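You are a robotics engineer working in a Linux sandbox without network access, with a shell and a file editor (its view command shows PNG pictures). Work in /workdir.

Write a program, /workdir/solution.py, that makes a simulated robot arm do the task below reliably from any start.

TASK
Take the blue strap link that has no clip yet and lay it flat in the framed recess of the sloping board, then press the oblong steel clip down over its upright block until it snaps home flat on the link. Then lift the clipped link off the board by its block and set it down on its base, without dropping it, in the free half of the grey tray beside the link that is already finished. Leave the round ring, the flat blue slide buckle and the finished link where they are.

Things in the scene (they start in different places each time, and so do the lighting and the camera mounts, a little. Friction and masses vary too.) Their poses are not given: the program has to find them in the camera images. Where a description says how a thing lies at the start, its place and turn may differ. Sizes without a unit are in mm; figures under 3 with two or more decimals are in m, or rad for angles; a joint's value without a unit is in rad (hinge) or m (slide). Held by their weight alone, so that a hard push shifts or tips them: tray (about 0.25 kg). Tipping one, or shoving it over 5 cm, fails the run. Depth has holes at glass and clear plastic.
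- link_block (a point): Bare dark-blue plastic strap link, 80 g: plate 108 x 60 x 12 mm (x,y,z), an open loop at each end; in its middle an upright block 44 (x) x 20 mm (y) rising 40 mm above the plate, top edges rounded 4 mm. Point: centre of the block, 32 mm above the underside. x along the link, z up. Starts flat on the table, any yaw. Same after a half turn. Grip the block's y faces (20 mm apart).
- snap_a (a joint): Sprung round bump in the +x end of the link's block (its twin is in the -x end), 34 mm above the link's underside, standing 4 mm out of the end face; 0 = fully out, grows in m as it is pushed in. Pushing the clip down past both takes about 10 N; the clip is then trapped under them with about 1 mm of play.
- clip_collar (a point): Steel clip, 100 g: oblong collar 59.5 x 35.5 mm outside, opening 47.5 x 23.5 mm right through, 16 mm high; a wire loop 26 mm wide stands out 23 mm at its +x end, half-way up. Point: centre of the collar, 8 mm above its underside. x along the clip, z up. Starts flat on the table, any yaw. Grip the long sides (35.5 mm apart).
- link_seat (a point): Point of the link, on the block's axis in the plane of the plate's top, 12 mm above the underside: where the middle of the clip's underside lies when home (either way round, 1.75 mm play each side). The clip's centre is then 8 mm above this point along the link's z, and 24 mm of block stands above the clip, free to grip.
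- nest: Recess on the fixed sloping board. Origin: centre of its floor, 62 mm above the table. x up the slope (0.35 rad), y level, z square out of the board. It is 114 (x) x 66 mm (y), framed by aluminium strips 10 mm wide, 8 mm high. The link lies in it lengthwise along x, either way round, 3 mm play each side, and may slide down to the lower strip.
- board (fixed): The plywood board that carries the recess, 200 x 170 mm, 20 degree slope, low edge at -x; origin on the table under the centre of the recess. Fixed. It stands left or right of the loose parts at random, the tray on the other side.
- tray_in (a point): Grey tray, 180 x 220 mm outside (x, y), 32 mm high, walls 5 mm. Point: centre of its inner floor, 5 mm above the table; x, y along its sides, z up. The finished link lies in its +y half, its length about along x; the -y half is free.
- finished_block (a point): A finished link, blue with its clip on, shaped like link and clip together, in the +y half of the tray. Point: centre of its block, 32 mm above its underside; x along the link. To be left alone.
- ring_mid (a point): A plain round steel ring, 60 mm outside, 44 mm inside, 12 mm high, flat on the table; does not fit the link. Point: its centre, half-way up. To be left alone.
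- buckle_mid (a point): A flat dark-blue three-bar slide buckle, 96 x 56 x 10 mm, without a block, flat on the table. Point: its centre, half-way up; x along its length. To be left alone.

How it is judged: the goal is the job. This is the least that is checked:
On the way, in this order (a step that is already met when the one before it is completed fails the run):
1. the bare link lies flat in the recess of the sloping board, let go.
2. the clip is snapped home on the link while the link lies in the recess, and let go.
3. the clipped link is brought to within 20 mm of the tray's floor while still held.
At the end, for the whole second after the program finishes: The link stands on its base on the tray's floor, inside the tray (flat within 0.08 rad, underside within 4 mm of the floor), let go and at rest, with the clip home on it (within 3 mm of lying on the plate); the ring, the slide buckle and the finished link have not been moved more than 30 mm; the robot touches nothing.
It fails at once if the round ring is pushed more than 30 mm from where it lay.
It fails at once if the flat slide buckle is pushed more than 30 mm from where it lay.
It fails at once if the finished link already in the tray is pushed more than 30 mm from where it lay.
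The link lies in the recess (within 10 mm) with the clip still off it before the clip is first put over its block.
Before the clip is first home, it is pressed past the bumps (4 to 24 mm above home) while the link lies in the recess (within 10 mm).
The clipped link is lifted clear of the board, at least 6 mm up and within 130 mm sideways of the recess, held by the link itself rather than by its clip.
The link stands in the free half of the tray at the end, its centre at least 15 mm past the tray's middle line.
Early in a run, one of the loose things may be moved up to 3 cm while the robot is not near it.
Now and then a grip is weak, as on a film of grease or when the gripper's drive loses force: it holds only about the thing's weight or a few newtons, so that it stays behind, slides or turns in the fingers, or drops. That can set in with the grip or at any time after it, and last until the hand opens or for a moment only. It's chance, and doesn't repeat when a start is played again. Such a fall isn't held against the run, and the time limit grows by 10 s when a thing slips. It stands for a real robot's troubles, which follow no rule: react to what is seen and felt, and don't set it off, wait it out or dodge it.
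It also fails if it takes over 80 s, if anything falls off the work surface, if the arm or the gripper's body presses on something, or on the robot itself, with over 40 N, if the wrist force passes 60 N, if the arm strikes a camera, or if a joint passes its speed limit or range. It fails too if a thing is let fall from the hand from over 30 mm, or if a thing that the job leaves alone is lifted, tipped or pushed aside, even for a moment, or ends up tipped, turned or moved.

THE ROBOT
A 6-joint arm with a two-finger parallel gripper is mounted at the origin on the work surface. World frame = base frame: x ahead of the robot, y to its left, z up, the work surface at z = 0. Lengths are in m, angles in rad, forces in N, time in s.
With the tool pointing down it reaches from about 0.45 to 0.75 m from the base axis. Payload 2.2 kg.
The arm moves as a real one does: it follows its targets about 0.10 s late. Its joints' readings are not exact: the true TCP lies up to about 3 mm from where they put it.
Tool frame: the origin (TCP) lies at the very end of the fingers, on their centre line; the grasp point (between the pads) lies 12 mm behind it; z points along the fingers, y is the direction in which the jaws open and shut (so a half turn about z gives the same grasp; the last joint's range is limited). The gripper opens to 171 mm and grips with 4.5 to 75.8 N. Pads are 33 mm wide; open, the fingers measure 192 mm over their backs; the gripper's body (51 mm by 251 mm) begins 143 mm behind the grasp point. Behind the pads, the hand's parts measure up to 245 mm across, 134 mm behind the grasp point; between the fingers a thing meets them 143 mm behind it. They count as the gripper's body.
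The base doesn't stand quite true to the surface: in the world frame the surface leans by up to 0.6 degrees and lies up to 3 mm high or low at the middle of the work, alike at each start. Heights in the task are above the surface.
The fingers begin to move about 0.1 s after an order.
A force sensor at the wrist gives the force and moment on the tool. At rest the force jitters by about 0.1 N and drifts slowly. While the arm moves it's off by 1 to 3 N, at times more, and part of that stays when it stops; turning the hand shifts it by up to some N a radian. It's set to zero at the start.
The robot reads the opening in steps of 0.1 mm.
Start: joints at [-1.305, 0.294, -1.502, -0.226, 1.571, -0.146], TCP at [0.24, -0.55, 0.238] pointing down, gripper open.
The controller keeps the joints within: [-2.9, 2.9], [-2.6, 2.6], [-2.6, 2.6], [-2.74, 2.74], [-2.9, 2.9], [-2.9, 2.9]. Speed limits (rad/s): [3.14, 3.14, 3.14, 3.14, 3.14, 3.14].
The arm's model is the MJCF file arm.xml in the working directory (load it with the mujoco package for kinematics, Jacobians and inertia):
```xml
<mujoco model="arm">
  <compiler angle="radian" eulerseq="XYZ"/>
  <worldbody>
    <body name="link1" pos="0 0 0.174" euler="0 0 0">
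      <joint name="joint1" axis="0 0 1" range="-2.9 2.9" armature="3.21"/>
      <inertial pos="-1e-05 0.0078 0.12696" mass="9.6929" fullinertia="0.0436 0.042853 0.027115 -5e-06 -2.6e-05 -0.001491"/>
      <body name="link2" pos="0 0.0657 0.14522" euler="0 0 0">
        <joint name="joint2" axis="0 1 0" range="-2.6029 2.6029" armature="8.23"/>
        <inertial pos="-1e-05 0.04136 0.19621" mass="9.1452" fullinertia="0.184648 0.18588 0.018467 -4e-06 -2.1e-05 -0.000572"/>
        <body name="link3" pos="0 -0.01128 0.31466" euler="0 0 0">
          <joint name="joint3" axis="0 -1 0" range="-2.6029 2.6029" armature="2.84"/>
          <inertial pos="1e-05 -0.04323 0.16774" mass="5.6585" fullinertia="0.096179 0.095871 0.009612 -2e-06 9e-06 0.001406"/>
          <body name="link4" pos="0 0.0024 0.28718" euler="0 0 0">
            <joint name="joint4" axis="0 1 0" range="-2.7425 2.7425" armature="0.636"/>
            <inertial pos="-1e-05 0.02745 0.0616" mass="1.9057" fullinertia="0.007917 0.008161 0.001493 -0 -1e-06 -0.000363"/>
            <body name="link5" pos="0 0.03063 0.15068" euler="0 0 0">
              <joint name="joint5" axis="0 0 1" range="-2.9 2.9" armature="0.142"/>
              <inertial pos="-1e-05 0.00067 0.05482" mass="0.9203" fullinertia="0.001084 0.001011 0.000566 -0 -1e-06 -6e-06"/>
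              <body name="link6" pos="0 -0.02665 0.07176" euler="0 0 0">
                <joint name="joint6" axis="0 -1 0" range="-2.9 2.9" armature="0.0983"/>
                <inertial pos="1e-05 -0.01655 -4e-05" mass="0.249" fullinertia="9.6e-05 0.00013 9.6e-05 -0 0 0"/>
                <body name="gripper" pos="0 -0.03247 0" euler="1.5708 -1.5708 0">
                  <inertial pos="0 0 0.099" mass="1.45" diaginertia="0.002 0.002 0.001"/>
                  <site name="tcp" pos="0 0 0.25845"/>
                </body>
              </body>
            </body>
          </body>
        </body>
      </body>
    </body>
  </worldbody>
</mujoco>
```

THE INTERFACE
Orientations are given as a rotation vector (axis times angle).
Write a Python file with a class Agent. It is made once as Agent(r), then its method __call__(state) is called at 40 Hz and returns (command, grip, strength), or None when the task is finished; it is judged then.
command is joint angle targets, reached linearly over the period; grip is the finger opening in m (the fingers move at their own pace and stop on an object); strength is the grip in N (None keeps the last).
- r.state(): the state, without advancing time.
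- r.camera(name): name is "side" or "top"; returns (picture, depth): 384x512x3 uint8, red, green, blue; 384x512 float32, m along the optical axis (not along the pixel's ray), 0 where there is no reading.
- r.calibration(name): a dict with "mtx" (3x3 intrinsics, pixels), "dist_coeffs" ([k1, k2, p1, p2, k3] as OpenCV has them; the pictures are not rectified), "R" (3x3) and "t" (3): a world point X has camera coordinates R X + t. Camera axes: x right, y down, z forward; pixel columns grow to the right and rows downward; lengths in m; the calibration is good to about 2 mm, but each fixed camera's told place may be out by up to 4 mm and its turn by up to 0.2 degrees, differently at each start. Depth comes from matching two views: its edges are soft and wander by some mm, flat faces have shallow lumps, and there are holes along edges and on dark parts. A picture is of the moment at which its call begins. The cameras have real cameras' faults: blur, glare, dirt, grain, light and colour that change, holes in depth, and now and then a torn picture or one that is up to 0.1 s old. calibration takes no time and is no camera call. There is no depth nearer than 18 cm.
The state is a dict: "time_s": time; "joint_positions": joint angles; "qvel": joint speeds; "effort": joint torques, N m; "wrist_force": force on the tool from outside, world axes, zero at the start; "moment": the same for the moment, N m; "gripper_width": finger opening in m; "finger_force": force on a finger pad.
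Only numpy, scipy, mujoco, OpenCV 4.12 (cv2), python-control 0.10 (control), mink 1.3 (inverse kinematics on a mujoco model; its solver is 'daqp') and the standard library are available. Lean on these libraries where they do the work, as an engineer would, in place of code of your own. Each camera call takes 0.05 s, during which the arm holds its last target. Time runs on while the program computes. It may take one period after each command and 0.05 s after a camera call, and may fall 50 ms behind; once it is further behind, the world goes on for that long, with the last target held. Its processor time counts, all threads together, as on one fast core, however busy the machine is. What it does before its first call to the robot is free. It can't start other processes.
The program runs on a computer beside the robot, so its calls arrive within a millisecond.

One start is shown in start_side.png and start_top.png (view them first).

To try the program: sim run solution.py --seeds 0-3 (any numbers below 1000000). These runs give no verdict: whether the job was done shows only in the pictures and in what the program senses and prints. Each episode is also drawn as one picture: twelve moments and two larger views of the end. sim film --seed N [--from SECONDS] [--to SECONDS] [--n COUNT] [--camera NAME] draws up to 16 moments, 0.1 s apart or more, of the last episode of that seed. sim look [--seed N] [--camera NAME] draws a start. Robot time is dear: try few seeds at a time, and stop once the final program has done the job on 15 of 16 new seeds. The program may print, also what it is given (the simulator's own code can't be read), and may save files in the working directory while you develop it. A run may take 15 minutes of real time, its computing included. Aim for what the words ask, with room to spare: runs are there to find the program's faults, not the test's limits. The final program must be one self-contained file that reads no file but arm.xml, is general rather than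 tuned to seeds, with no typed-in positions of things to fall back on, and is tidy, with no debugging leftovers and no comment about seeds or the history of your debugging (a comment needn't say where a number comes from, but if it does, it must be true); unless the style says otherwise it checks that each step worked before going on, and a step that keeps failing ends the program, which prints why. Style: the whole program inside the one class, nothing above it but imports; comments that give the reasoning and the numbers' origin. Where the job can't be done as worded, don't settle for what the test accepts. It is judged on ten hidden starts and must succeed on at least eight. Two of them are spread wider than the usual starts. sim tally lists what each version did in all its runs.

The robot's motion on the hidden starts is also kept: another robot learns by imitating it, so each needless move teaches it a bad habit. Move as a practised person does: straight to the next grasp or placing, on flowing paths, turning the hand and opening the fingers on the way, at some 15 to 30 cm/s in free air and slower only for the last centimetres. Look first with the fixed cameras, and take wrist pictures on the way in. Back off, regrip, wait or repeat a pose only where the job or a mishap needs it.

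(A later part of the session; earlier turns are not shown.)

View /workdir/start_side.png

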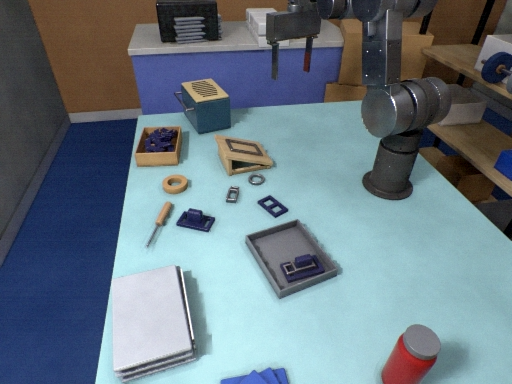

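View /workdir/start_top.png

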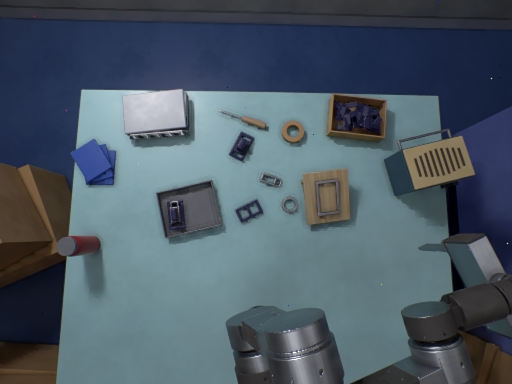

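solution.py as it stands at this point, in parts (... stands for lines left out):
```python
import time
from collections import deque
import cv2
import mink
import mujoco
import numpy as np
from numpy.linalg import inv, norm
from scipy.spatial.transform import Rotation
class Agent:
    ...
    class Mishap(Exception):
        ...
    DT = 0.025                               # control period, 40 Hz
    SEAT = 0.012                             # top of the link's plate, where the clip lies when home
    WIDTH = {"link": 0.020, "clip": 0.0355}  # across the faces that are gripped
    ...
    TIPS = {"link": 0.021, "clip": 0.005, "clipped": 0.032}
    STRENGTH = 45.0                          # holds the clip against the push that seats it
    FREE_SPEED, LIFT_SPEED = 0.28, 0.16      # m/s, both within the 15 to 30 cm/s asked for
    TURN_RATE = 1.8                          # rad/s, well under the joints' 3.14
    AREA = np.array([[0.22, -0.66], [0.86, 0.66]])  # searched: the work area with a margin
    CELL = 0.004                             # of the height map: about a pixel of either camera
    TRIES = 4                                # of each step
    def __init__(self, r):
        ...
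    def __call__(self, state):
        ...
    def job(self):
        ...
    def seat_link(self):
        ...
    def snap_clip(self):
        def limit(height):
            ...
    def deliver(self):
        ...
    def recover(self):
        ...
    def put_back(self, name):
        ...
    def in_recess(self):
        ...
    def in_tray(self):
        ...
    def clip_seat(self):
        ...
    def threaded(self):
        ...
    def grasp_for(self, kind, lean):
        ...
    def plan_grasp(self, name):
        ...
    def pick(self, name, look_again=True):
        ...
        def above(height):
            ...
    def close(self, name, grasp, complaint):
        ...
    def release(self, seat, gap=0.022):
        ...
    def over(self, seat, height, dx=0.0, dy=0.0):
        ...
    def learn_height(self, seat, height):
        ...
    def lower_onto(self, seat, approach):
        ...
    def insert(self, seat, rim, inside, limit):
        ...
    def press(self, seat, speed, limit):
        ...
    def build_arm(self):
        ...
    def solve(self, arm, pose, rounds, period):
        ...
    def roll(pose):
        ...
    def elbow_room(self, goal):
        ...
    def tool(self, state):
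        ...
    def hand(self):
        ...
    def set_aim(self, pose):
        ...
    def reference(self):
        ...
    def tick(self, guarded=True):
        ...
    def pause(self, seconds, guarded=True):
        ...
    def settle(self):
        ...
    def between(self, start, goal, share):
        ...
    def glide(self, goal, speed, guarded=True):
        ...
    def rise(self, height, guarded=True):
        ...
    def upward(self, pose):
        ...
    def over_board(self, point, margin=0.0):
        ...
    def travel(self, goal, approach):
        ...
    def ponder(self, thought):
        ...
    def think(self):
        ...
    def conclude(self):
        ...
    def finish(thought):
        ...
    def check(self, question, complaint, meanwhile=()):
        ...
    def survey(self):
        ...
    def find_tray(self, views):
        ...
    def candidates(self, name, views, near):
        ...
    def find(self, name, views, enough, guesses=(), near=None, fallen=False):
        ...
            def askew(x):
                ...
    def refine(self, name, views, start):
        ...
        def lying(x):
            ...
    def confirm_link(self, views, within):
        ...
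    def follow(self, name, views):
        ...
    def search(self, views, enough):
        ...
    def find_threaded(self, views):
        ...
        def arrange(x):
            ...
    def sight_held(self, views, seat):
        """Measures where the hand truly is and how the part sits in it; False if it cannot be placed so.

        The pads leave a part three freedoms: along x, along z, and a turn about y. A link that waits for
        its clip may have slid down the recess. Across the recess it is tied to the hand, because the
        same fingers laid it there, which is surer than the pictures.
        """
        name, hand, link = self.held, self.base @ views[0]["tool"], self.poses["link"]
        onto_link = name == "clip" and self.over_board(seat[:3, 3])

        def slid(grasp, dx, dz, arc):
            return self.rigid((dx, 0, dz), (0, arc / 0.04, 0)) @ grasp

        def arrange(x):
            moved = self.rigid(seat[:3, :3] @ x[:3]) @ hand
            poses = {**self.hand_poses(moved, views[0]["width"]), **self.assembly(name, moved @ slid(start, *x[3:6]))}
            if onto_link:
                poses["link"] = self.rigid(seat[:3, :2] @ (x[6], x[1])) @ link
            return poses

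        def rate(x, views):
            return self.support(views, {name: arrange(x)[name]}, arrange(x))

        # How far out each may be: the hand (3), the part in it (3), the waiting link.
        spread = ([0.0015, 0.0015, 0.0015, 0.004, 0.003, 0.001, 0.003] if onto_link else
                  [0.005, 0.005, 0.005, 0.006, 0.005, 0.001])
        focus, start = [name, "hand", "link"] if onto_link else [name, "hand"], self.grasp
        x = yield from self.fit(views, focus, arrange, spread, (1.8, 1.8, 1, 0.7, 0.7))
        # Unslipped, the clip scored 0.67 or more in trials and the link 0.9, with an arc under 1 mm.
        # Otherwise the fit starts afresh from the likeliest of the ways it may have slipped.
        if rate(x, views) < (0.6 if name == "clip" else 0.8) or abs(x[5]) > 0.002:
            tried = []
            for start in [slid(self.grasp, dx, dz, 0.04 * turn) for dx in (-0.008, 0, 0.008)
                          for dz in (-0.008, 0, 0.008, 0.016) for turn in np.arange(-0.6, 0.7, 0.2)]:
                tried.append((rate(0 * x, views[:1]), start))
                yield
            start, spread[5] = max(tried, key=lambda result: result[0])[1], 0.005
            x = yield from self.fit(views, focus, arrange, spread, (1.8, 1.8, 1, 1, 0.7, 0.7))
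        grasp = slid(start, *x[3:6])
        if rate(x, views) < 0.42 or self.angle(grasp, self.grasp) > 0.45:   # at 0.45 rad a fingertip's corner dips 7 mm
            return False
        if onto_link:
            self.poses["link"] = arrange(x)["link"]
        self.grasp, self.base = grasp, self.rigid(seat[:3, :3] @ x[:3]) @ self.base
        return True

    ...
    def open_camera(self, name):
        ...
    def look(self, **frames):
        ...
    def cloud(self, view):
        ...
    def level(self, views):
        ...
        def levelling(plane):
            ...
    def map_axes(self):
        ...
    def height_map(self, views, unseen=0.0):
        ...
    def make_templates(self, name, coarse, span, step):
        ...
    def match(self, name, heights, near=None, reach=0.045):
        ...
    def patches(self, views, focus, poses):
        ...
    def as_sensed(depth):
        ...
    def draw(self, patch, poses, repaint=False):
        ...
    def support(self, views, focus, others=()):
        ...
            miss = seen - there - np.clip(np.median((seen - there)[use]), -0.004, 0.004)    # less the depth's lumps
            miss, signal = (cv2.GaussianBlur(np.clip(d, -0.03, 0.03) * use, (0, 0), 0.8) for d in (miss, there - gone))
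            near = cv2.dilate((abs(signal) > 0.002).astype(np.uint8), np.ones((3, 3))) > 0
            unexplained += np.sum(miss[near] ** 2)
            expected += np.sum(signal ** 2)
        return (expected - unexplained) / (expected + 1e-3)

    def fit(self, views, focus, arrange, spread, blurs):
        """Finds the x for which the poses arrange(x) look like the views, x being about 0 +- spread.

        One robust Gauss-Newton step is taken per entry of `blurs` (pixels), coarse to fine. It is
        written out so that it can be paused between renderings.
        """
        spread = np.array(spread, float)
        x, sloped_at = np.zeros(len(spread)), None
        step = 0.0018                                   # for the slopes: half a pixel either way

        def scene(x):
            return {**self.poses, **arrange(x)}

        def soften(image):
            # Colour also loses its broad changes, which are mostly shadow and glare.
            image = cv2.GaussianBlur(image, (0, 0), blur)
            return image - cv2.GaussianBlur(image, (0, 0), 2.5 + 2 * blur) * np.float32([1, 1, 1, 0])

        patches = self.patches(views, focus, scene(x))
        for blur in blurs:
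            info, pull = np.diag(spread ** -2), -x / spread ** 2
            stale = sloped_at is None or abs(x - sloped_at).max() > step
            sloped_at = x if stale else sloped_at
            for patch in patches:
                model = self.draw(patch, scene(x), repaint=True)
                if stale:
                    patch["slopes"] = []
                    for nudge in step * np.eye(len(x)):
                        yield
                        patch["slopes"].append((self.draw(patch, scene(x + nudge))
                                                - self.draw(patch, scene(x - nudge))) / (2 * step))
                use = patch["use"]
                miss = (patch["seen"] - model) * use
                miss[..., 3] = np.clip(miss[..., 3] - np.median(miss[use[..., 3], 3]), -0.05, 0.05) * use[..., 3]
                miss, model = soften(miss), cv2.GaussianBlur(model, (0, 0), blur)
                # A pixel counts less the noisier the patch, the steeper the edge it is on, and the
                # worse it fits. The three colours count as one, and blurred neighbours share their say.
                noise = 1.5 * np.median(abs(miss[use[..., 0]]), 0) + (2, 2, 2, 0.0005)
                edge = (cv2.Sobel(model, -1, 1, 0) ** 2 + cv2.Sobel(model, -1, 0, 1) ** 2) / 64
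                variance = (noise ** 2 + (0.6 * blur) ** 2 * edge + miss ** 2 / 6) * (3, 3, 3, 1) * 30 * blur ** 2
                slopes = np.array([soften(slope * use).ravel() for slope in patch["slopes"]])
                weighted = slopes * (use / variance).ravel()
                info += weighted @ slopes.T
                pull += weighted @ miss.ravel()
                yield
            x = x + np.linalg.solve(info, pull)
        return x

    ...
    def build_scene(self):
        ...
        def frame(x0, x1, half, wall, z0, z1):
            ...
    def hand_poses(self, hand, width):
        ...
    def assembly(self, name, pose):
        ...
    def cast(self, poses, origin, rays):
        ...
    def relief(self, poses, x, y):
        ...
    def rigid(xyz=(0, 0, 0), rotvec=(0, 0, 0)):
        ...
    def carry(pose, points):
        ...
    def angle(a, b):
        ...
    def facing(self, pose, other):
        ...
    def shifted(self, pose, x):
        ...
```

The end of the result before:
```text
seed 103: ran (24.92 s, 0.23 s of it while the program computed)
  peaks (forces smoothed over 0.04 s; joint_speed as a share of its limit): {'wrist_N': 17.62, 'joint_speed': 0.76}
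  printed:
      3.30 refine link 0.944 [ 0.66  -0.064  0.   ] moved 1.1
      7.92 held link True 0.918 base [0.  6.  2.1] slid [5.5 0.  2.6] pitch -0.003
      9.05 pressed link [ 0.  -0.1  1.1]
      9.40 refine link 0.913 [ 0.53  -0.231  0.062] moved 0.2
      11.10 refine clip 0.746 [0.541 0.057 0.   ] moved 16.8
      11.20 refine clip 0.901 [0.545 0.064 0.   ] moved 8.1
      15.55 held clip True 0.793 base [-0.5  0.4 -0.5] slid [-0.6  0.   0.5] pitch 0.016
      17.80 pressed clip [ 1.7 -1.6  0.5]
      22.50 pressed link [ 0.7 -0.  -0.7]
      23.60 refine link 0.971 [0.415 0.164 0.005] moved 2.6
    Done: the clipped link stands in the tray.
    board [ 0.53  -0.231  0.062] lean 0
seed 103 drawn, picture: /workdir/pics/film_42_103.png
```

```bash
cd /workdir && cat dev/rp.py; ls dev/runs; cat dev/sp.py | head -50
```

```text
import sys; sys.path[:0]=['dev','.']
from common import *
import time, solution, copy
from numpy.linalg import inv
np.set_printoptions(precision=2,suppress=True,linewidth=190)
class A(solution.Agent):
    quiet=True
    def note(s,*a):
        s.last=a
        if not s.quiet: print('     ',*a)
    def draw(s,p,poses,repaint=False):
        o=super().draw(p,poses,repaint)
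        if repaint: p['model']=o; s.shown[id(p['origin'])]=p
        return o
    def fit(s,*a,**k):
        s.shown={}; return (yield from super().fit(*a,**k))
def loadrun(s): return pickle.load(open(f'dev/runs/r{s}.pkl','rb'))
def setup(a,run,i):
    t,names,views,snap=run['looks'][i]; a.cameras=run['cameras']
    for k,v in copy.deepcopy(snap).items(): setattr(a,k,v)
    return [dict(v,camera=a.cameras[n]) for n,v in zip(names,views)]
def pic(a):
    o=[]
    for p in a.shown.values():
        f=lambda x:cv2.resize(np.clip(x,0,255).astype(np.uint8),(230,230),interpolation=cv2.INTER_NEAREST)
        m=(p['seen']-p['model'])*p['use']
        o+=[f(p['seen'][...,2::-1]),f(p['model'][...,2::-1]),f(128+2*m[...,2::-1]),f(128+np.repeat(m[...,3:],3,2)*6000)]
    o+=[o[0]*0]*(8-len(o))
    return np.hstack(o)
r0.pkl
r1.pkl
r103.pkl
r11.pkl
r2.pkl
r20.pkl
r21.pkl
r22.pkl
r23.pkl
r24.pkl
r3.pkl
r4.pkl
r5.pkl
r7.pkl
r9.pkl
from rp import *
import ts
a=A(None)
for s in range(12):
    a.r=ts.R(load(s)); a.state=a.r.state(); a.poses={'table':np.eye(4)}; a.base=np.eye(4)
    a.survey(); o=[a.support(a.look(top=4,side=4),[n],a.poses) for n in('board','tray')]
    print(s,np.array(o),end=' ')
    for fr in(dict(top=4,side=4),dict(side=1)):
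        V=a.look(**fr); o=[a.support(V,[n],a.poses) for n in('link','clip')]
        o.append(a.finish(a.refine('link',V,a.poses['link']@a.rigid(rotvec=(0,0,1.2))))[1])
        o.append(a.finish(a.refine('clip',V,a.poses['clip']@a.rigid((.01,0,0),rotvec=(0,0,3.14))))[1])
        h=(a.height_map(a.look(top=4,side=4),a.ground)-a.ground)*a.open_ground; P=a.poses.pop('clip'); 
        def blank(P):
            i,j=((P[:2,3]-a.AREA[0])/a.CELL).astype(int); h[max(0,i-12):i+12,max(0,j-12):j+12]=0
        blank(P); f=[]
        for k in range(3):
            Q=a.finish(a.match('clip',h)); blank(Q); f.append(a.finish(a.refine('clip',V,Q))[1])
        a.poses['clip']=P
        print('| true',np.array(o[:2]),'turned',np.array(o[2:]),'false',np.array(f),end=' ')
    print()
```

```bash
cd /workdir && export OMP_NUM_THREADS=1 OPENBLAS_NUM_THREADS=1; cat > dev/cv.py <<'E'
from rp import *
import sys
a=A(None); rows=[]
for s in map(int,sys.argv[1:]):
    run=loadrun(s)
    for i,(t,names,views,snap) in enumerate(run['looks']):
        if snap['held']=='link' and names==['side','top'] and snap['clip_on_link'] is None: break
    else: print(s,'none'); continue
    out=[]
    rng=np.random.default_rng(0)
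    for k in range(8):
        try: V=setup(a,run,i)
        except Exception as e: print(e); break
        seat=a.poses['board']; b0=a.base.copy()
        d=np.zeros(3) if k==0 else rng.normal(size=3)*[.003,.003,.001]
        a.base=a.rigid(d)@a.base
        t0=time.process_time(); ok=a.finish(a.sight_held(V,seat)); dt=time.process_time()-t0
        P=inv(seat)@a.base@V[0]['tool']@a.grasp
        H=inv(seat)@a.base@V[0]['tool']
        out.append(np.r_[d*1e3,P[:3,3]*1e3,H[:3,3]*1e3,dt])
        if k==0: rows.append(pic(a))
    print(s,t); print(np.array(out))
cv2.imwrite('dev/p.png',np.vstack(rows))
E
python dev/cv.py 103 20 4 24
```

```text
103 7.175
[[ 0.    0.    0.    7.72  5.14 28.5   2.25  5.19 52.08  0.47]
 [ 0.38 -0.4   0.64  7.53  5.02 28.51  2.32  5.07 52.08  0.47]
 [ 0.31 -1.61  0.36  6.98  4.3  28.06  2.04  4.36 51.55  0.48]
 [ 3.91  2.84 -0.7   8.38  5.94 28.68  3.16  5.99 52.33  0.48]
 [-3.8  -1.87  0.04  6.27  4.16 27.95  0.9   4.21 51.74  0.45]
 [-6.98 -0.66 -1.25  5.39  4.18 27.99  0.24  4.23 51.68  0.42]
 [-2.2  -1.63 -0.32  6.79  4.37 28.08  1.43  4.43 51.75  0.43]
 [ 1.23  3.13 -0.13  8.17  6.08 28.79  2.7   6.13 52.16  0.42]]
20 none
4 none
24 12.1667
[[ 0.    0.    0.   -7.99 -0.13 27.43 -0.66 -0.16 49.93  1.27]
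 [ 0.38 -0.4   0.64 -7.92  0.5  27.63 -0.22  0.48 51.1   1.37]
 [ 0.31 -1.61  0.36 -8.09 -0.83 26.92 -0.51 -0.85 50.38  0.95]
 [ 3.91  2.84 -0.7  -8.14  1.01 28.22  2.16  0.99 48.58  0.86]
 [-3.8  -1.87  0.04 -8.06 -0.17 27.5  -2.63 -0.19 50.07  0.78]
 [-6.98 -0.66 -1.25 -7.63 -0.66 26.86 -3.68 -0.68 51.13  1.07]
 [-2.2  -1.63 -0.32 -8.3  -0.48 27.31 -0.86 -0.51 50.3   0.73]
 [ 1.23  3.13 -0.13 -7.71  1.73 28.12 -0.07  1.7  50.72  0.81]]
```

View /workdir/dev/p.png

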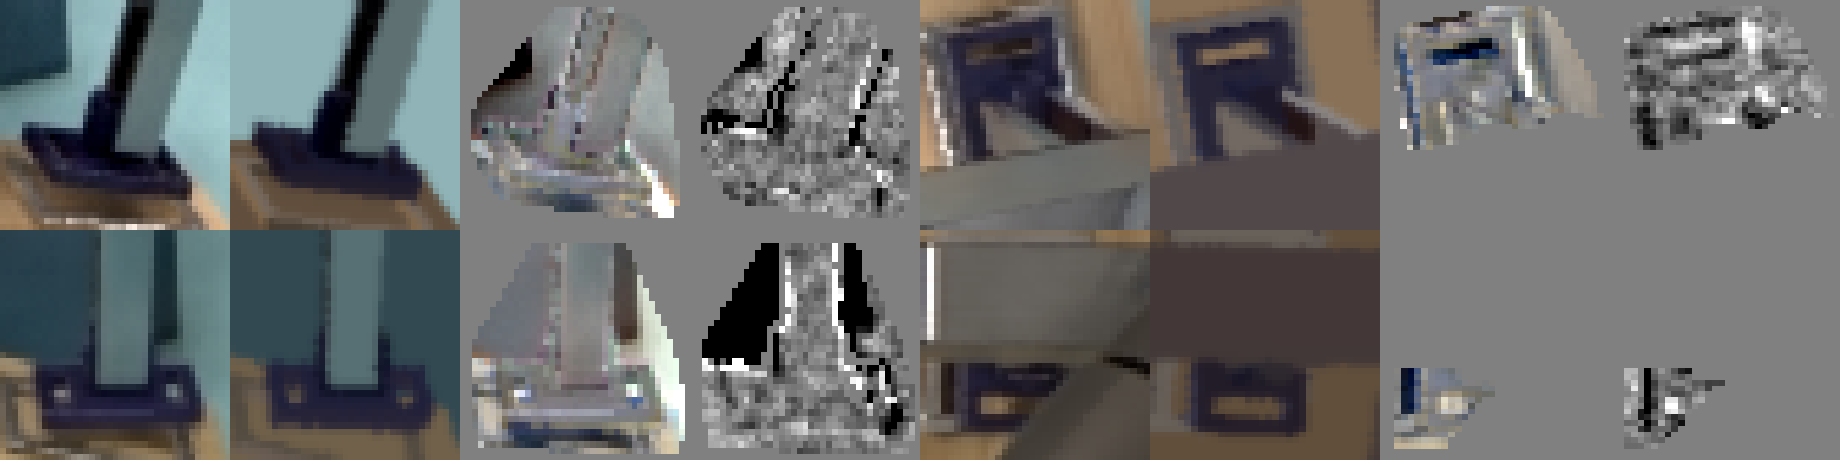

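```bash
cd /workdir && export OMP_NUM_THREADS=1 OPENBLAS_NUM_THREADS=1; cat > dev/cv2_.py <<'E'
from rp import *
import sys
class B(A):
    k=1; bl=None
    def fit(s,views,focus,arrange,spread,blurs):
        sp=np.array(spread,float); sp[:5]*=s.k
        return (yield from super().fit(views,focus,arrange,sp,s.bl or blurs))
a=B(None)
import glob
for s in (103,0,1,2,3,5,7,9,11,20,21,22,23,4):
    run=loadrun(s)
    for i,L in enumerate(run['looks']):
        if len(L)<4: continue
        t,names,views,snap=L
        if snap.get('held')=='link' and len(views)==2 and snap.get('clip_on_link') is None: break
    else: print(s,'none'); continue
    for k,bl in ((1,None),(3,None),(1,(1.8,1.8,1.8,1.4,1,1,.7,.7,.7,.7)),(3,(1.8,1.8,1.8,1.4,1,1,.7,.7,.7,.7))):
        a.k,a.bl=k,bl; out=[]
        try:
          for d in ((0,0,0),(.004,.004,0),(-.004,-.004,0)):
            V=setup(a,run,i); seat=a.poses['board']
            a.base=a.rigid(d)@a.base
            t0=time.process_time(); ok=a.finish(a.sight_held(V,seat)); dt=time.process_time()-t0
            P=inv(seat)@a.base@V[0]['tool']@a.grasp
            out+=list(P[:3,3]*1e3)
        except Exception as e: print(s,repr(e)); break
        print(s,k,len(bl or 'abcde'),np.array(out),round(dt,2))
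E
python dev/cv2_.py
```

```text
103 1 5 [ 7.72  5.14 28.5   8.32  5.93 28.67  5.74  3.52 27.89] 0.37
103 3 5 [ 8.05  5.61 28.62  8.76  6.51 28.85  6.48  4.46 28.22] 0.38
103 1 10 [ 8.77  6.39 28.89  9.05  6.6  29.04  8.45  5.92 28.51] 0.52
103 3 10 [ 8.96  6.63 29.05  9.    6.6  29.03  8.88  6.49 28.89] 0.45
0 1 5 [ 2.22  1.46 29.51  2.43  2.21 29.94  1.52  0.59 28.53] 0.29
0 3 5 [ 2.16  1.5  29.54  2.41  2.16 29.93  1.59  0.67 28.64] 0.31
0 1 10 [ 2.4   1.83 29.9   2.48  2.12 29.99  2.25  1.93 29.74] 0.43
0 3 10 [ 2.34  1.86 29.91  2.42  2.14 29.8   2.32  2.04 29.84] 0.44
1 1 5 [-2.88  2.74 25.39 -2.07  3.72 25.86 -4.08  2.   24.96] 0.2
1 3 5 [-2.82  2.95 25.36 -2.13  3.64 25.8  -4.    2.16 24.85] 0.2
1 1 10 [-2.8   3.06 25.46 -2.44  3.66 25.66 -3.2   3.05 25.32] 0.43
1 3 10 [-2.78  3.01 25.38 -2.38  3.5  25.65 -3.08  3.1  25.22] 0.61
2 1 5 [ 0.04  1.68 26.42  0.73  2.72 27.49 -1.5  -0.7  23.38] 0.48
2 3 5 [ 0.08  1.89 26.62  0.72  2.87 27.6  -1.36 -0.52 23.55] 0.53
2 1 10 [ 0.44  2.36 27.16  0.72  2.68 27.53 -0.21  1.38 25.93] 0.62
2 3 10 [ 0.47  2.45 27.29  0.71  2.83 27.71 -0.02  1.63 26.22] 0.78
3 1 5 [ 1.36 -1.58 30.04  2.12 -0.98 30.96  0.77 -2.22 29.91] 0.41
3 3 5 [ 1.32 -1.39 30.37  2.19 -1.04 30.92  1.23 -1.72 30.37] 0.41
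3 1 10 [ 1.39 -1.55 29.9   1.99 -1.07 30.78  1.24 -1.46 30.41] 0.48
3 3 10 [ 1.51 -1.42 30.07  1.92 -1.19 30.74  1.82 -1.16 30.66] 0.45
5 1 5 [ 1.71 -1.75 32.54  2.11 -1.36 32.3   1.54 -2.46 32.11] 0.35
5 3 5 [ 1.74 -1.74 32.55  2.01 -1.46 32.41  1.6  -2.31 32.1 ] 0.26
5 1 10 [ 1.76 -1.86 32.41  1.8  -1.5  32.33  1.72 -1.79 32.45] 0.32
5 3 10 [ 1.74 -1.81 32.51  1.75 -1.65 32.28  1.74 -1.92 32.32] 0.31
7 1 5 [ 1.46 -1.78 28.78  1.9  -1.61 28.56  1.1  -2.37 28.49] 0.2
7 3 5 [ 1.58 -1.68 28.89  1.89 -1.88 28.36  1.3  -2.12 28.6 ] 0.27
7 1 10 [ 1.58 -1.75 28.83  1.88 -1.84 28.58  1.57 -1.85 28.83] 0.38
7 3 10 [ 1.68 -1.73 28.89  1.86 -1.99 28.43  1.66 -1.8  28.77] 0.4
9 1 5 [-0.35  1.52 25.55  0.56  1.88 25.81 -1.38  0.44 24.96] 0.29
9 3 5 [-0.44  1.6  25.57  0.54  1.94 25.89 -1.08  1.07 25.17] 0.33
9 1 10 [-0.16  1.62 25.55  0.4   1.73 25.65 -0.6   1.51 25.54] 0.41
9 3 10 [-0.25  1.78 25.74  0.43  1.75 25.68 -0.53  1.58 25.49] 0.46
11 1 5 [-0.36 -2.31 29.82 -0.19 -2.03 29.91 -1.05 -3.43 28.65] 0.3
11 3 5 [-0.36 -2.24 29.83 -0.18 -2.01 29.97 -1.07 -3.26 28.76] 0.28
11 1 10 [-0.36 -2.3  29.8  -0.32 -2.28 29.91 -0.73 -2.74 29.36] 0.44
11 3 10 [-0.28 -2.16 29.87 -0.32 -2.27 29.72 -0.76 -2.69 29.39] 0.6
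20 none
Traceback (most recent call last):
  File "/workdir/dev/cv2_.py", line 11, in <module>
    run=loadrun(s)
  File "/workdir/dev/rp.py", line 17, in loadrun
    def loadrun(s): return pickle.load(open(f'dev/runs/r{s}.pkl','rb'))
                           ~~~~~~~~~~~^^^^^^^^^^^^^^^^^^^^^^^^^^^^^^^^^
_pickle.UnpicklingError: pickle data was truncated
```

```bash
cd /workdir && export OMP_NUM_THREADS=1 OPENBLAS_NUM_THREADS=1; cp solution.py dev/sol_v41.py; cat > dev/cv3.py <<'E'
from rp import *
import sys, inspect, textwrap
from numpy.linalg import norm
src=textwrap.dedent(inspect.getsource(solution.Agent.fit))
src=src.replace("for blur in blurs:","todo=list(blurs); extra=self.extra\n    while todo:\n        blur=todo.pop(0)")
src=src.replace("x = x + np.linalg.solve(info, pull)","d=np.linalg.solve(info, pull)*(self.relax if todo else self.lastrelax); x=x+d\n        if extra and abs(d).max()>self.tol: extra-=1; todo.insert(0,blur)")
ns=dict(np=np,cv2=cv2); exec(src,ns)
class B(A):
    relax=1; lastrelax=1; extra=0; tol=.001; bl=None
    def fit(s,views,focus,arrange,spread,blurs):
        s.shown={}; return (yield from ns['fit'](s,views,focus,arrange,spread,s.bl or blurs))
a=B(None)
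what=sys.argv[1]
V={'base':(1,1,0,0),'r1.5':(1.5,1.5,0,0),'r1.8':(1.8,1.4,0,0),'r2.2':(2.2,1.4,0,0),'r1.5+rep':(1.5,1.5,4,.0012),'r1.8+rep':(1.8,1.4,4,.0015),'rep':(1,1,5,.0007)}
res={k:[] for k in V}
for s in (103,0,1,2,3,5,7,9,11,20,4,24):
    run=loadrun(s)
    for i,L in enumerate(run['looks']):
        if len(L)<4: continue
        t,names,views,snap=L
        if snap.get('held')==what and len(views)==2 and snap.get('clip_on_link') is None: break
    else: continue
    def go(d):
        W=setup(a,run,i); a.base=a.rigid(d)@a.base
        seat=a.poses['board'] if what=='link' else a.clip_seat()
        if what=='clip': a.poses['link']=a.rigid(np.array(d)*[0,1,0])@a.poses['link']
        t0=time.process_time(); ok=a.finish(a.sight_held(W,seat)); dt=time.process_time()-t0
        seat=a.poses['board'] if what=='link' else a.clip_seat()
        return (inv(seat)@a.base@W[0]['tool']@a.grasp)[:3,3]*1e3,dt
    a.relax=a.lastrelax=1.2; a.extra=0; a.bl=(1.8,1.8,1.8,1.4,1,1,1,1)+(.7,)*8
    ref=go((0,0,0))[0]; a.bl=None; line=f'{s} ref {ref} '
    m=.004 if what=='link' else .0015
    for k,(a.relax,a.lastrelax,a.extra,a.tol) in V.items():
        e=[]
        for d in ((0,0,0),(m,m,0),(-m,-m,0),(m,-m,0),(-m,m,0)):
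            p,dt=go(d); e.append((norm((p-ref)[:2]),abs(p-ref)[2],dt))
        e=np.array(e); res[k].append(e); line+=f'| {k} {e[0,0]:.1f} {e[:,0].max():.1f} '
    print(line,flush=True)
for k,e in res.items():
    e=np.array(e); print(k,'asis xy,z,t',e[:,0].mean(0),'perturbed',e[:,1:].mean((0,1)),'max',e.max((0,1)))
E
python dev/cv3.py link > dev/o1.txt 2>&1 & python dev/cv3.py clip > dev/o2.txt 2>&1; wait; cat dev/o1.txt dev/o2.txt
```

```text
103 ref [ 8.91  6.54 29.04] | base 1.8 4.4 | r1.5 0.5 1.9 | r1.8 0.1 0.8 | r2.2 0.3 0.4 | r1.5+rep 0.3 0.3 | r1.8+rep 0.2 0.4 | rep 0.5 1.9 
0 ref [ 2.52  2.13 30.17] | base 0.7 1.8 | r1.5 0.3 0.7 | r1.8 0.1 0.1 | r2.2 0.2 0.5 | r1.5+rep 0.3 0.3 | r1.8+rep 0.1 0.2 | rep 0.5 0.5 
1 ref [-2.73  3.21 25.59] | base 0.5 1.8 | r1.5 0.4 0.9 | r1.8 0.0 0.4 | r2.2 0.1 0.3 | r1.5+rep 0.4 0.8 | r1.8+rep 0.1 0.9 | rep 0.5 1.4 
2 ref [ 0.64  2.73 27.52] | base 1.2 4.0 | r1.5 0.6 2.5 | r1.8 0.4 2.7 | r2.2 0.5 1.5 | r1.5+rep 0.5 1.3 | r1.8+rep 0.3 1.9 | rep 0.9 2.2 
3 ref [ 1.44 -1.56 29.95] | base 0.1 0.9 | r1.5 0.1 0.7 | r1.8 0.1 0.9 | r2.2 0.0 0.6 | r1.5+rep 0.2 0.6 | r1.8+rep 0.1 0.9 | rep 0.1 0.9 
5 ref [ 1.74 -1.87 32.39] | base 0.1 1.5 | r1.5 0.0 0.5 | r1.8 0.1 0.5 | r2.2 0.0 0.6 | r1.5+rep 0.0 0.5 | r1.8+rep 0.1 0.6 | rep 0.1 0.7 
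7 ref [ 1.63 -1.75 28.82] | base 0.2 0.8 | r1.5 0.1 0.3 | r1.8 0.2 0.3 | r2.2 0.2 0.4 | r1.5+rep 0.1 0.3 | r1.8+rep 0.2 0.4 | rep 0.2 0.3 
9 ref [-0.02  1.74 25.61] | base 0.4 1.9 | r1.5 0.1 0.9 | r1.8 0.1 0.6 | r2.2 0.3 0.7 | r1.5+rep 0.1 0.6 | r1.8+rep 0.2 0.6 | rep 0.3 0.9 
11 ref [-0.26 -2.17 29.98] | base 0.2 1.5 | r1.5 0.2 0.9 | r1.8 0.1 0.6 | r2.2 0.2 0.3 | r1.5+rep 0.2 0.4 | r1.8+rep 0.1 0.3 | rep 0.2 1.2 
24 ref [-7.81 -0.03 27.62] | base 0.2 1.7 | r1.5 0.4 1.8 | r1.8 0.8 1.6 | r2.2 1.8 1.8 | r1.5+rep 0.5 1.3 | r1.8+rep 0.2 1.6 | rep 0.1 1.9 
base asis xy,z,t [0.54 0.32 0.36] perturbed [1.13 0.63 0.43] max [4.38 4.13 1.18]
r1.5 asis xy,z,t [0.27 0.22 0.36] perturbed [0.58 0.42 0.43] max [2.5  2.54 1.14]
r1.8 asis xy,z,t [0.2 0.2 0.4] perturbed [0.47 0.35 0.46] max [2.65 2.9  1.52]
r2.2 asis xy,z,t [0.37 0.18 0.57] perturbed [0.38 0.27 0.55] max [1.83 1.71 1.86]
r1.5+rep asis xy,z,t [0.25 0.21 0.38] perturbed [0.38 0.26 0.49] max [1.33 1.43 1.37]
r1.8+rep asis xy,z,t [0.14 0.14 0.43] perturbed [0.46 0.29 0.49] max [1.93 2.03 1.48]
rep asis xy,z,t [0.33 0.24 0.36] perturbed [0.69 0.43 0.49] max [2.2  2.21 1.15]
103 ref [ 1.54 -0.01 59.95] | base 0.1 0.4 | r1.5 0.0 0.5 | r1.8 0.0 0.7 | r2.2 0.6 1.1 | r1.5+rep 0.0 0.6 | r1.8+rep 0.2 0.6 | rep 0.2 0.4 
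0 ref [ 3.11 -0.54 60.3 ] | base 0.2 0.9 | r1.5 0.2 0.7 | r1.8 0.4 0.6 | r2.2 0.4 0.6 | r1.5+rep 0.2 0.7 | r1.8+rep 0.4 0.7 | rep 0.1 0.9 
1 ref [-0.82  1.11 58.79] | base 0.3 0.6 | r1.5 0.2 0.4 | r1.8 0.1 0.6 | r2.2 0.3 0.8 | r1.5+rep 0.3 0.5 | r1.8+rep 0.1 0.6 | rep 0.2 0.5 
2 ref [ 1.59 -0.99 59.72] | base 0.0 0.7 | r1.5 0.1 0.6 | r1.8 0.1 0.4 | r2.2 0.0 0.6 | r1.5+rep 0.1 0.6 | r1.8+rep 0.1 0.4 | rep 0.0 0.6 
3 ref [ 1.93 -1.07 59.24] | base 0.6 1.3 | r1.5 0.3 0.7 | r1.8 0.3 0.8 | r2.2 0.0 0.8 | r1.5+rep 0.2 1.0 | r1.8+rep 0.2 0.8 | rep 0.3 0.8 
5 ref [ 0.21 -0.62 62.3 ] | base 0.2 1.0 | r1.5 0.0 0.8 | r1.8 0.5 0.5 | r2.2 0.4 0.6 | r1.5+rep 0.0 0.8 | r1.8+rep 0.5 0.7 | rep 0.1 1.0 
7 ref [ 5.4   0.38 60.4 ] | base 0.8 1.8 | r1.5 0.1 0.7 | r1.8 0.6 0.6 | r2.2 0.3 1.0 | r1.5+rep 0.0 0.6 | r1.8+rep 0.4 0.5 | rep 0.2 0.5 
9 ref [ 4.27  1.05 57.82] | base 0.2 1.6 | r1.5 0.1 1.3 | r1.8 0.1 1.1 | r2.2 0.1 0.5 | r1.5+rep 0.0 1.2 | r1.8+rep 0.2 1.2 | rep 0.3 1.6 
11 ref [ 3.73 -0.71 59.96] | base 1.0 2.0 | r1.5 0.2 1.8 | r1.8 0.3 0.6 | r2.2 0.4 0.6 | r1.5+rep 0.2 1.9 | r1.8+rep 0.3 1.9 | rep 0.9 2.0 
4 ref [ 2.53 -1.2  50.69] | base 1.2 1.3 | r1.5 0.4 0.7 | r1.8 0.7 0.8 | r2.2 0.3 0.6 | r1.5+rep 0.2 0.4 | r1.8+rep 0.4 0.7 | rep 0.4 0.7 
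24 ref [ 7.92 -0.32 59.83] | base 0.9 0.9 | r1.5 0.2 1.1 | r1.8 0.8 1.0 | r2.2 0.6 1.6 | r1.5+rep 0.2 1.0 | r1.8+rep 0.2 1.2 | rep 0.4 0.4 
base asis xy,z,t [0.49 0.29 0.44] perturbed [0.69 0.52 0.49] max [2.   2.52 1.39]
r1.5 asis xy,z,t [0.15 0.18 0.51] perturbed [0.52 0.42 0.52] max [1.76 1.88 1.26]
r1.8 asis xy,z,t [0.34 0.24 0.51] perturbed [0.47 0.49 0.49] max [1.08 1.68 1.31]
r2.2 asis xy,z,t [0.31 0.34 0.65] perturbed [0.55 0.43 0.59] max [1.61 1.66 1.64]
r1.5+rep asis xy,z,t [0.14 0.22 0.51] perturbed [0.5  0.42 0.51] max [1.89 1.88 1.21]
r1.8+rep asis xy,z,t [0.25 0.24 0.53] perturbed [0.5  0.41 0.57] max [1.88 1.68 1.77]
rep asis xy,z,t [0.3  0.29 0.54] perturbed [0.56 0.45 0.59] max [1.98 1.82 1.89]
```

```bash
cd /workdir && export OMP_NUM_THREADS=1 OPENBLAS_NUM_THREADS=1; cat > dev/cv4.py <<'E'
from rp import *
import sys, inspect, textwrap, ts
from numpy.linalg import norm
src=textwrap.dedent(inspect.getsource(solution.Agent.fit)).replace("x + np.linalg.solve(info, pull)","x + self.relax*np.linalg.solve(info, pull)")
ns=dict(np=np,cv2=cv2); exec(src,ns)
class B(A):
    relax=1; long=False
    def fit(s,views,focus,arrange,spread,blurs):
        s.shown={}; return (yield from ns['fit'](s,views,focus,arrange,spread,tuple(np.repeat(blurs,3)) if s.long else blurs))
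a=B(None); R={}
for s in map(int,sys.argv[1:]):
    def go():
        a.r=ts.R(load(s)); a.state=a.r.state(); a.base=np.eye(4); a.vacant=a.open_ground=True
        t=time.process_time(); m=a.survey(); assert m is None
        return copy.deepcopy(a.poses),{n:c['pose'][:3,3].copy() for n,c in a.cameras.items()},time.process_time()-t
    a.relax,a.long=1.2,True; ref,cref,_=go(); a.long=False; line=str(s)
    for a.relax in (1,1.6):
        P,C,t=go(); line+=f' || {a.relax}:'
        for n in('board','tray','link','clip'):
            line+=f' {n} {norm((P[n]-ref[n])[:3,3])*1e3:.1f}/{np.degrees(a.angle(a.facing(P[n],ref[n]),ref[n])):.1f}'
        line+=' cam %.1f t %.1f'%(norm(C['side']-cref['side'])*1e3,t)
    print(line,flush=True)
E
python dev/cv4.py 0 1 2 3 4 5 > dev/o1.txt 2>&1 & python dev/cv4.py 6 7 8 9 10 11 > dev/o2.txt 2>&1; wait; cat dev/o1.txt dev/o2.txt
```

```text
0 || 1: board 0.0/0.1 tray 0.1/0.0 link 0.1/0.2 clip 0.2/0.1 cam 0.1 t 1.2 || 1.6: board 0.2/0.1 tray 0.2/0.1 link 0.2/0.0 clip 0.1/0.3 cam 0.1 t 1.5
1 || 1: board 0.2/0.2 tray 0.4/0.0 link 0.1/0.0 clip 0.2/0.2 cam 0.1 t 1.3 || 1.6: board 0.3/0.4 tray 0.3/0.0 link 0.0/0.3 clip 0.1/0.2 cam 0.2 t 1.3
2 || 1: board 0.1/0.0 tray 0.2/0.0 link 0.2/0.0 clip 0.4/0.7 cam 0.1 t 1.4 || 1.6: board 0.2/0.0 tray 0.3/0.1 link 0.3/0.2 clip 0.2/0.6 cam 0.1 t 1.4
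3 || 1: board 0.3/0.0 tray 0.4/0.2 link 0.1/0.1 clip 0.5/0.6 cam 0.3 t 1.3 || 1.6: board 0.0/0.0 tray 0.3/0.1 link 0.2/0.1 clip 0.3/0.8 cam 0.3 t 1.3
4 || 1: board 0.2/0.0 tray 0.3/0.1 link 0.3/0.1 clip 0.2/1.0 cam 0.1 t 1.0 || 1.6: board 0.3/0.1 tray 0.1/0.1 link 0.3/0.6 clip 0.3/0.5 cam 0.2 t 1.1
5 || 1: board 0.4/0.1 tray 0.2/0.2 link 0.2/0.2 clip 0.4/3.0 cam 0.1 t 1.8 || 1.6: board 0.1/0.3 tray 0.2/0.2 link 0.2/0.3 clip 0.6/2.6 cam 0.3 t 1.8
6 || 1: board 0.1/0.0 tray 0.1/0.1 link 0.1/0.0 clip 0.0/0.7 cam 0.0 t 1.3 || 1.6: board 0.1/0.2 tray 0.3/0.0 link 0.0/0.0 clip 0.3/0.1 cam 0.1 t 1.3
7 || 1: board 0.1/0.1 tray 0.2/0.1 link 0.1/0.1 clip 0.9/0.5 cam 0.1 t 1.4 || 1.6: board 0.3/0.1 tray 0.5/0.1 link 0.1/0.4 clip 0.8/0.1 cam 0.5 t 1.4
8 || 1: board 0.1/0.0 tray 0.2/0.1 link 0.1/0.5 clip 0.0/0.1 cam 0.1 t 1.4 || 1.6: board 0.3/0.0 tray 0.2/0.2 link 0.1/0.4 clip 0.1/0.8 cam 0.1 t 1.3
9 || 1: board 0.6/0.0 tray 0.6/0.1 link 0.1/0.1 clip 0.4/0.2 cam 0.3 t 1.3 || 1.6: board 1.3/0.0 tray 1.3/0.0 link 0.4/0.4 clip 0.4/0.6 cam 0.9 t 1.8
10 || 1: board 0.1/0.1 tray 0.2/0.0 link 0.1/0.4 clip 0.1/0.1 cam 0.1 t 1.3 || 1.6: board 0.2/0.3 tray 0.1/0.2 link 0.2/0.4 clip 0.7/1.4 cam 0.2 t 1.9
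11 || 1: board 0.0/0.0 tray 0.6/0.5 link 0.2/0.5 clip 0.6/0.0 cam 0.2 t 1.4 || 1.6: board 0.2/0.0 tray 0.8/0.1 link 0.2/0.2 clip 0.2/0.5 cam 0.2 t 1.2
```

```bash
cd /workdir && export OMP_NUM_THREADS=1 OPENBLAS_NUM_THREADS=1; python - <<'E'
s=open('solution.py').read()
def rep(a,b):
    global s
    assert s.count(a)==1,a
    s=s.replace(a,b)
rep('''        x = yield from self.fit(views, focus, arrange, spread, (1.8, 1.8, 1, 0.7, 0.7))
''','''        # The errors can add up to 10 mm here, and plain steps left up to a third of that in trial
        # pictures. Steps 1.6 times as long halve what is left, without making the hand wait longer.
        stride = 1.6
        x = yield from self.fit(views, focus, arrange, spread, (1.8, 1.8, 1, 0.7, 0.7), stride)
''')
rep('''spread, (1.8, 1.8, 1, 1, 0.7, 0.7))''','''spread, (1.8, 1.8, 1, 1, 0.7, 0.7), stride)''')
rep('''def fit(self, views, focus, arrange, spread, blurs):''','''def fit(self, views, focus, arrange, spread, blurs, stride=1.0):''')
rep('''x = x + np.linalg.solve(info, pull)''','''x = x + stride * np.linalg.solve(info, pull)''')
rep('''One robust Gauss-Newton step is taken per entry of `blurs` (pixels), coarse to fine. It is
        written out so that it can be paused between renderings.''','''One robust Gauss-Newton step, lengthened by `stride`, is taken per entry of `blurs` (pixels),
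        coarse to fine. It is written out so that it can be paused between renderings.''')
open('solution.py','w').write(s)
E
cat > dev/cv5.py <<'E'
from rp import *
class B(A):
    def fit(s,*a,**k):
        x=yield from super().fit(*a,**k); s.xs.append(x); return x
    def support(s,*a):
        o=super().support(*a); s.ss.append(o); return o
a=B(None)
for what in('link','clip'):
  for s in (103,0,1,2,3,5,7,9,11,20,4,24):
    run=loadrun(s)
    for i,L in enumerate(run['looks']):
        if len(L)<4: continue
        t,names,views,snap=L
        if snap.get('held')==what and len(views)==2 and snap.get('clip_on_link') is None: break
    else: continue
    W=setup(a,run,i); a.xs=[];a.ss=[]
    ok=a.finish(a.sight_held(W,a.poses['board'] if what=='link' else a.clip_seat()))
    print(what,s,ok,len(a.xs),round(a.ss[0],2),round(a.ss[-1],2),a.xs[0]*1e3)
E
python dev/cv5.py
```

```text
link 103 True 1 0.93 0.93 [ 1.97  7.    2.14  6.3   3.04 -0.13]
link 0 True 1 0.96 0.96 [0.45 2.44 3.59 2.36 1.63 0.28]
link 1 True 1 0.94 0.94 [-0.27  2.11 -0.65 -0.43  0.99 -0.32]
link 2 True 1 0.97 0.97 [ 3.48  3.13  1.7  -2.79  2.28  0.44]
link 3 True 1 0.91 0.91 [ 1.52 -0.03  3.49 -0.37  3.08 -0.17]
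link 5 True 1 0.91 0.91 [-0.37  0.32  0.17  0.42  0.74 -0.39]
link 7 True 1 0.93 0.93 [ 1.4  -1.16  1.    0.08  1.27  0.18]
link 9 True 1 0.92 0.92 [ 3.68  1.16 -1.49 -2.65  0.7  -0.56]
link 11 True 1 0.96 0.96 [ 0.25 -1.43  6.59  0.95  4.19 -0.77]
link 24 True 2 0.67 0.86 [-0.35 -1.08  1.28 -3.45  2.04 -1.77]
clip 103 True 1 0.81 0.81 [-0.65  0.58 -0.17 -0.37  0.22  0.43 -3.36]
clip 0 True 1 0.9 0.9 [-0.19  0.03  0.1   0.23 -0.79 -0.16 -3.72]
clip 1 True 1 0.7 0.7 [-0.34  0.54 -0.3  -2.34 -0.04  0.03 -1.98]
clip 2 True 1 0.88 0.88 [-0.14  0.34  0.09 -1.19 -0.39  0.44 -2.79]
clip 3 True 1 0.78 0.78 [ 0.23  0.76 -0.02  1.51  2.59 -0.07  0.51]
clip 5 True 1 0.75 0.75 [-0.03 -0.68 -0.15 -1.19  1.55  0.31 -1.14]
clip 7 True 1 0.8 0.8 [ 0.01 -0.47 -0.05  4.24 -0.01  0.44 -2.38]
clip 9 True 1 0.79 0.79 [ 0.55  0.32 -0.36  0.69  1.31  0.46 -3.19]
clip 11 True 1 0.86 0.86 [-0.29 -0.44  2.07  1.9   1.28  0.11 -2.52]
clip 4 True 1 0.82 0.82 [-0.37  0.17 -0.    3.36  8.26 -0.11  0.18]
clip 24 True 2 0.35 0.55 [ 0.26  2.89  0.26  3.92  0.97  1.17 -3.42]
```

```bash
cd /workdir && python - <<'E'
s=open('solution.py').read()
a='''        # The errors can add up to 10 mm here, and plain steps left up to a third of that in trial
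        # pictures. Steps 1.6 times as long halve what is left, without making the hand wait longer.
'''
b='''        # The errors can add up to 10 mm and more here, of which plain steps left up to 4 in trial
        # pictures. Steps 1.6 times as long about halve what is left, and the hand waits no longer.
'''
assert a in s; open('solution.py','w').write(s.replace(a,b))
E
md5sum solution.py; sim run solution.py --seeds 200-203
```

```text
36ee88be1fd3761cc33c30617100e342  solution.py
seed 200: ran (25.72 s, 0.29 s of it while the program computed)
  peaks (forces smoothed over 0.04 s; joint_speed as a share of its limit): {'wrist_N': 18.52, 'joint_speed': 0.26}
  printed:
    Done: the clipped link stands in the tray.
seed 201: ran (26.77 s, 0.24 s of it while the program computed)
  peaks (forces smoothed over 0.04 s; joint_speed as a share of its limit): {'wrist_N': 19.73, 'joint_speed': 0.24}
  printed:
    Done: the clipped link stands in the tray.
seed 202: ran (26.0 s, 0.25 s of it while the program computed)
  peaks (forces smoothed over 0.04 s; joint_speed as a share of its limit): {'wrist_N': 24.2, 'joint_speed': 0.45}
  printed:
    Done: the clipped link stands in the tray.
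seed 203: ran (29.38 s, 0.41 s of it while the program computed)
  peaks (forces smoothed over 0.04 s; joint_speed as a share of its limit): {'wrist_N': 19.78, 'joint_speed': 0.34}
  printed:
    5.8 s, seat_link: the grip on the link has gone weak
    Done: the clipped link stands in the tray.
seed 200 drawn, picture: /workdir/pics/film_46_200.png
seed 201 drawn, picture: /workdir/pics/film_46_201.png
seed 202 drawn, picture: /workdir/pics/film_46_202.png
seed 203 drawn, picture: /workdir/pics/film_46_203.png
4 run
```

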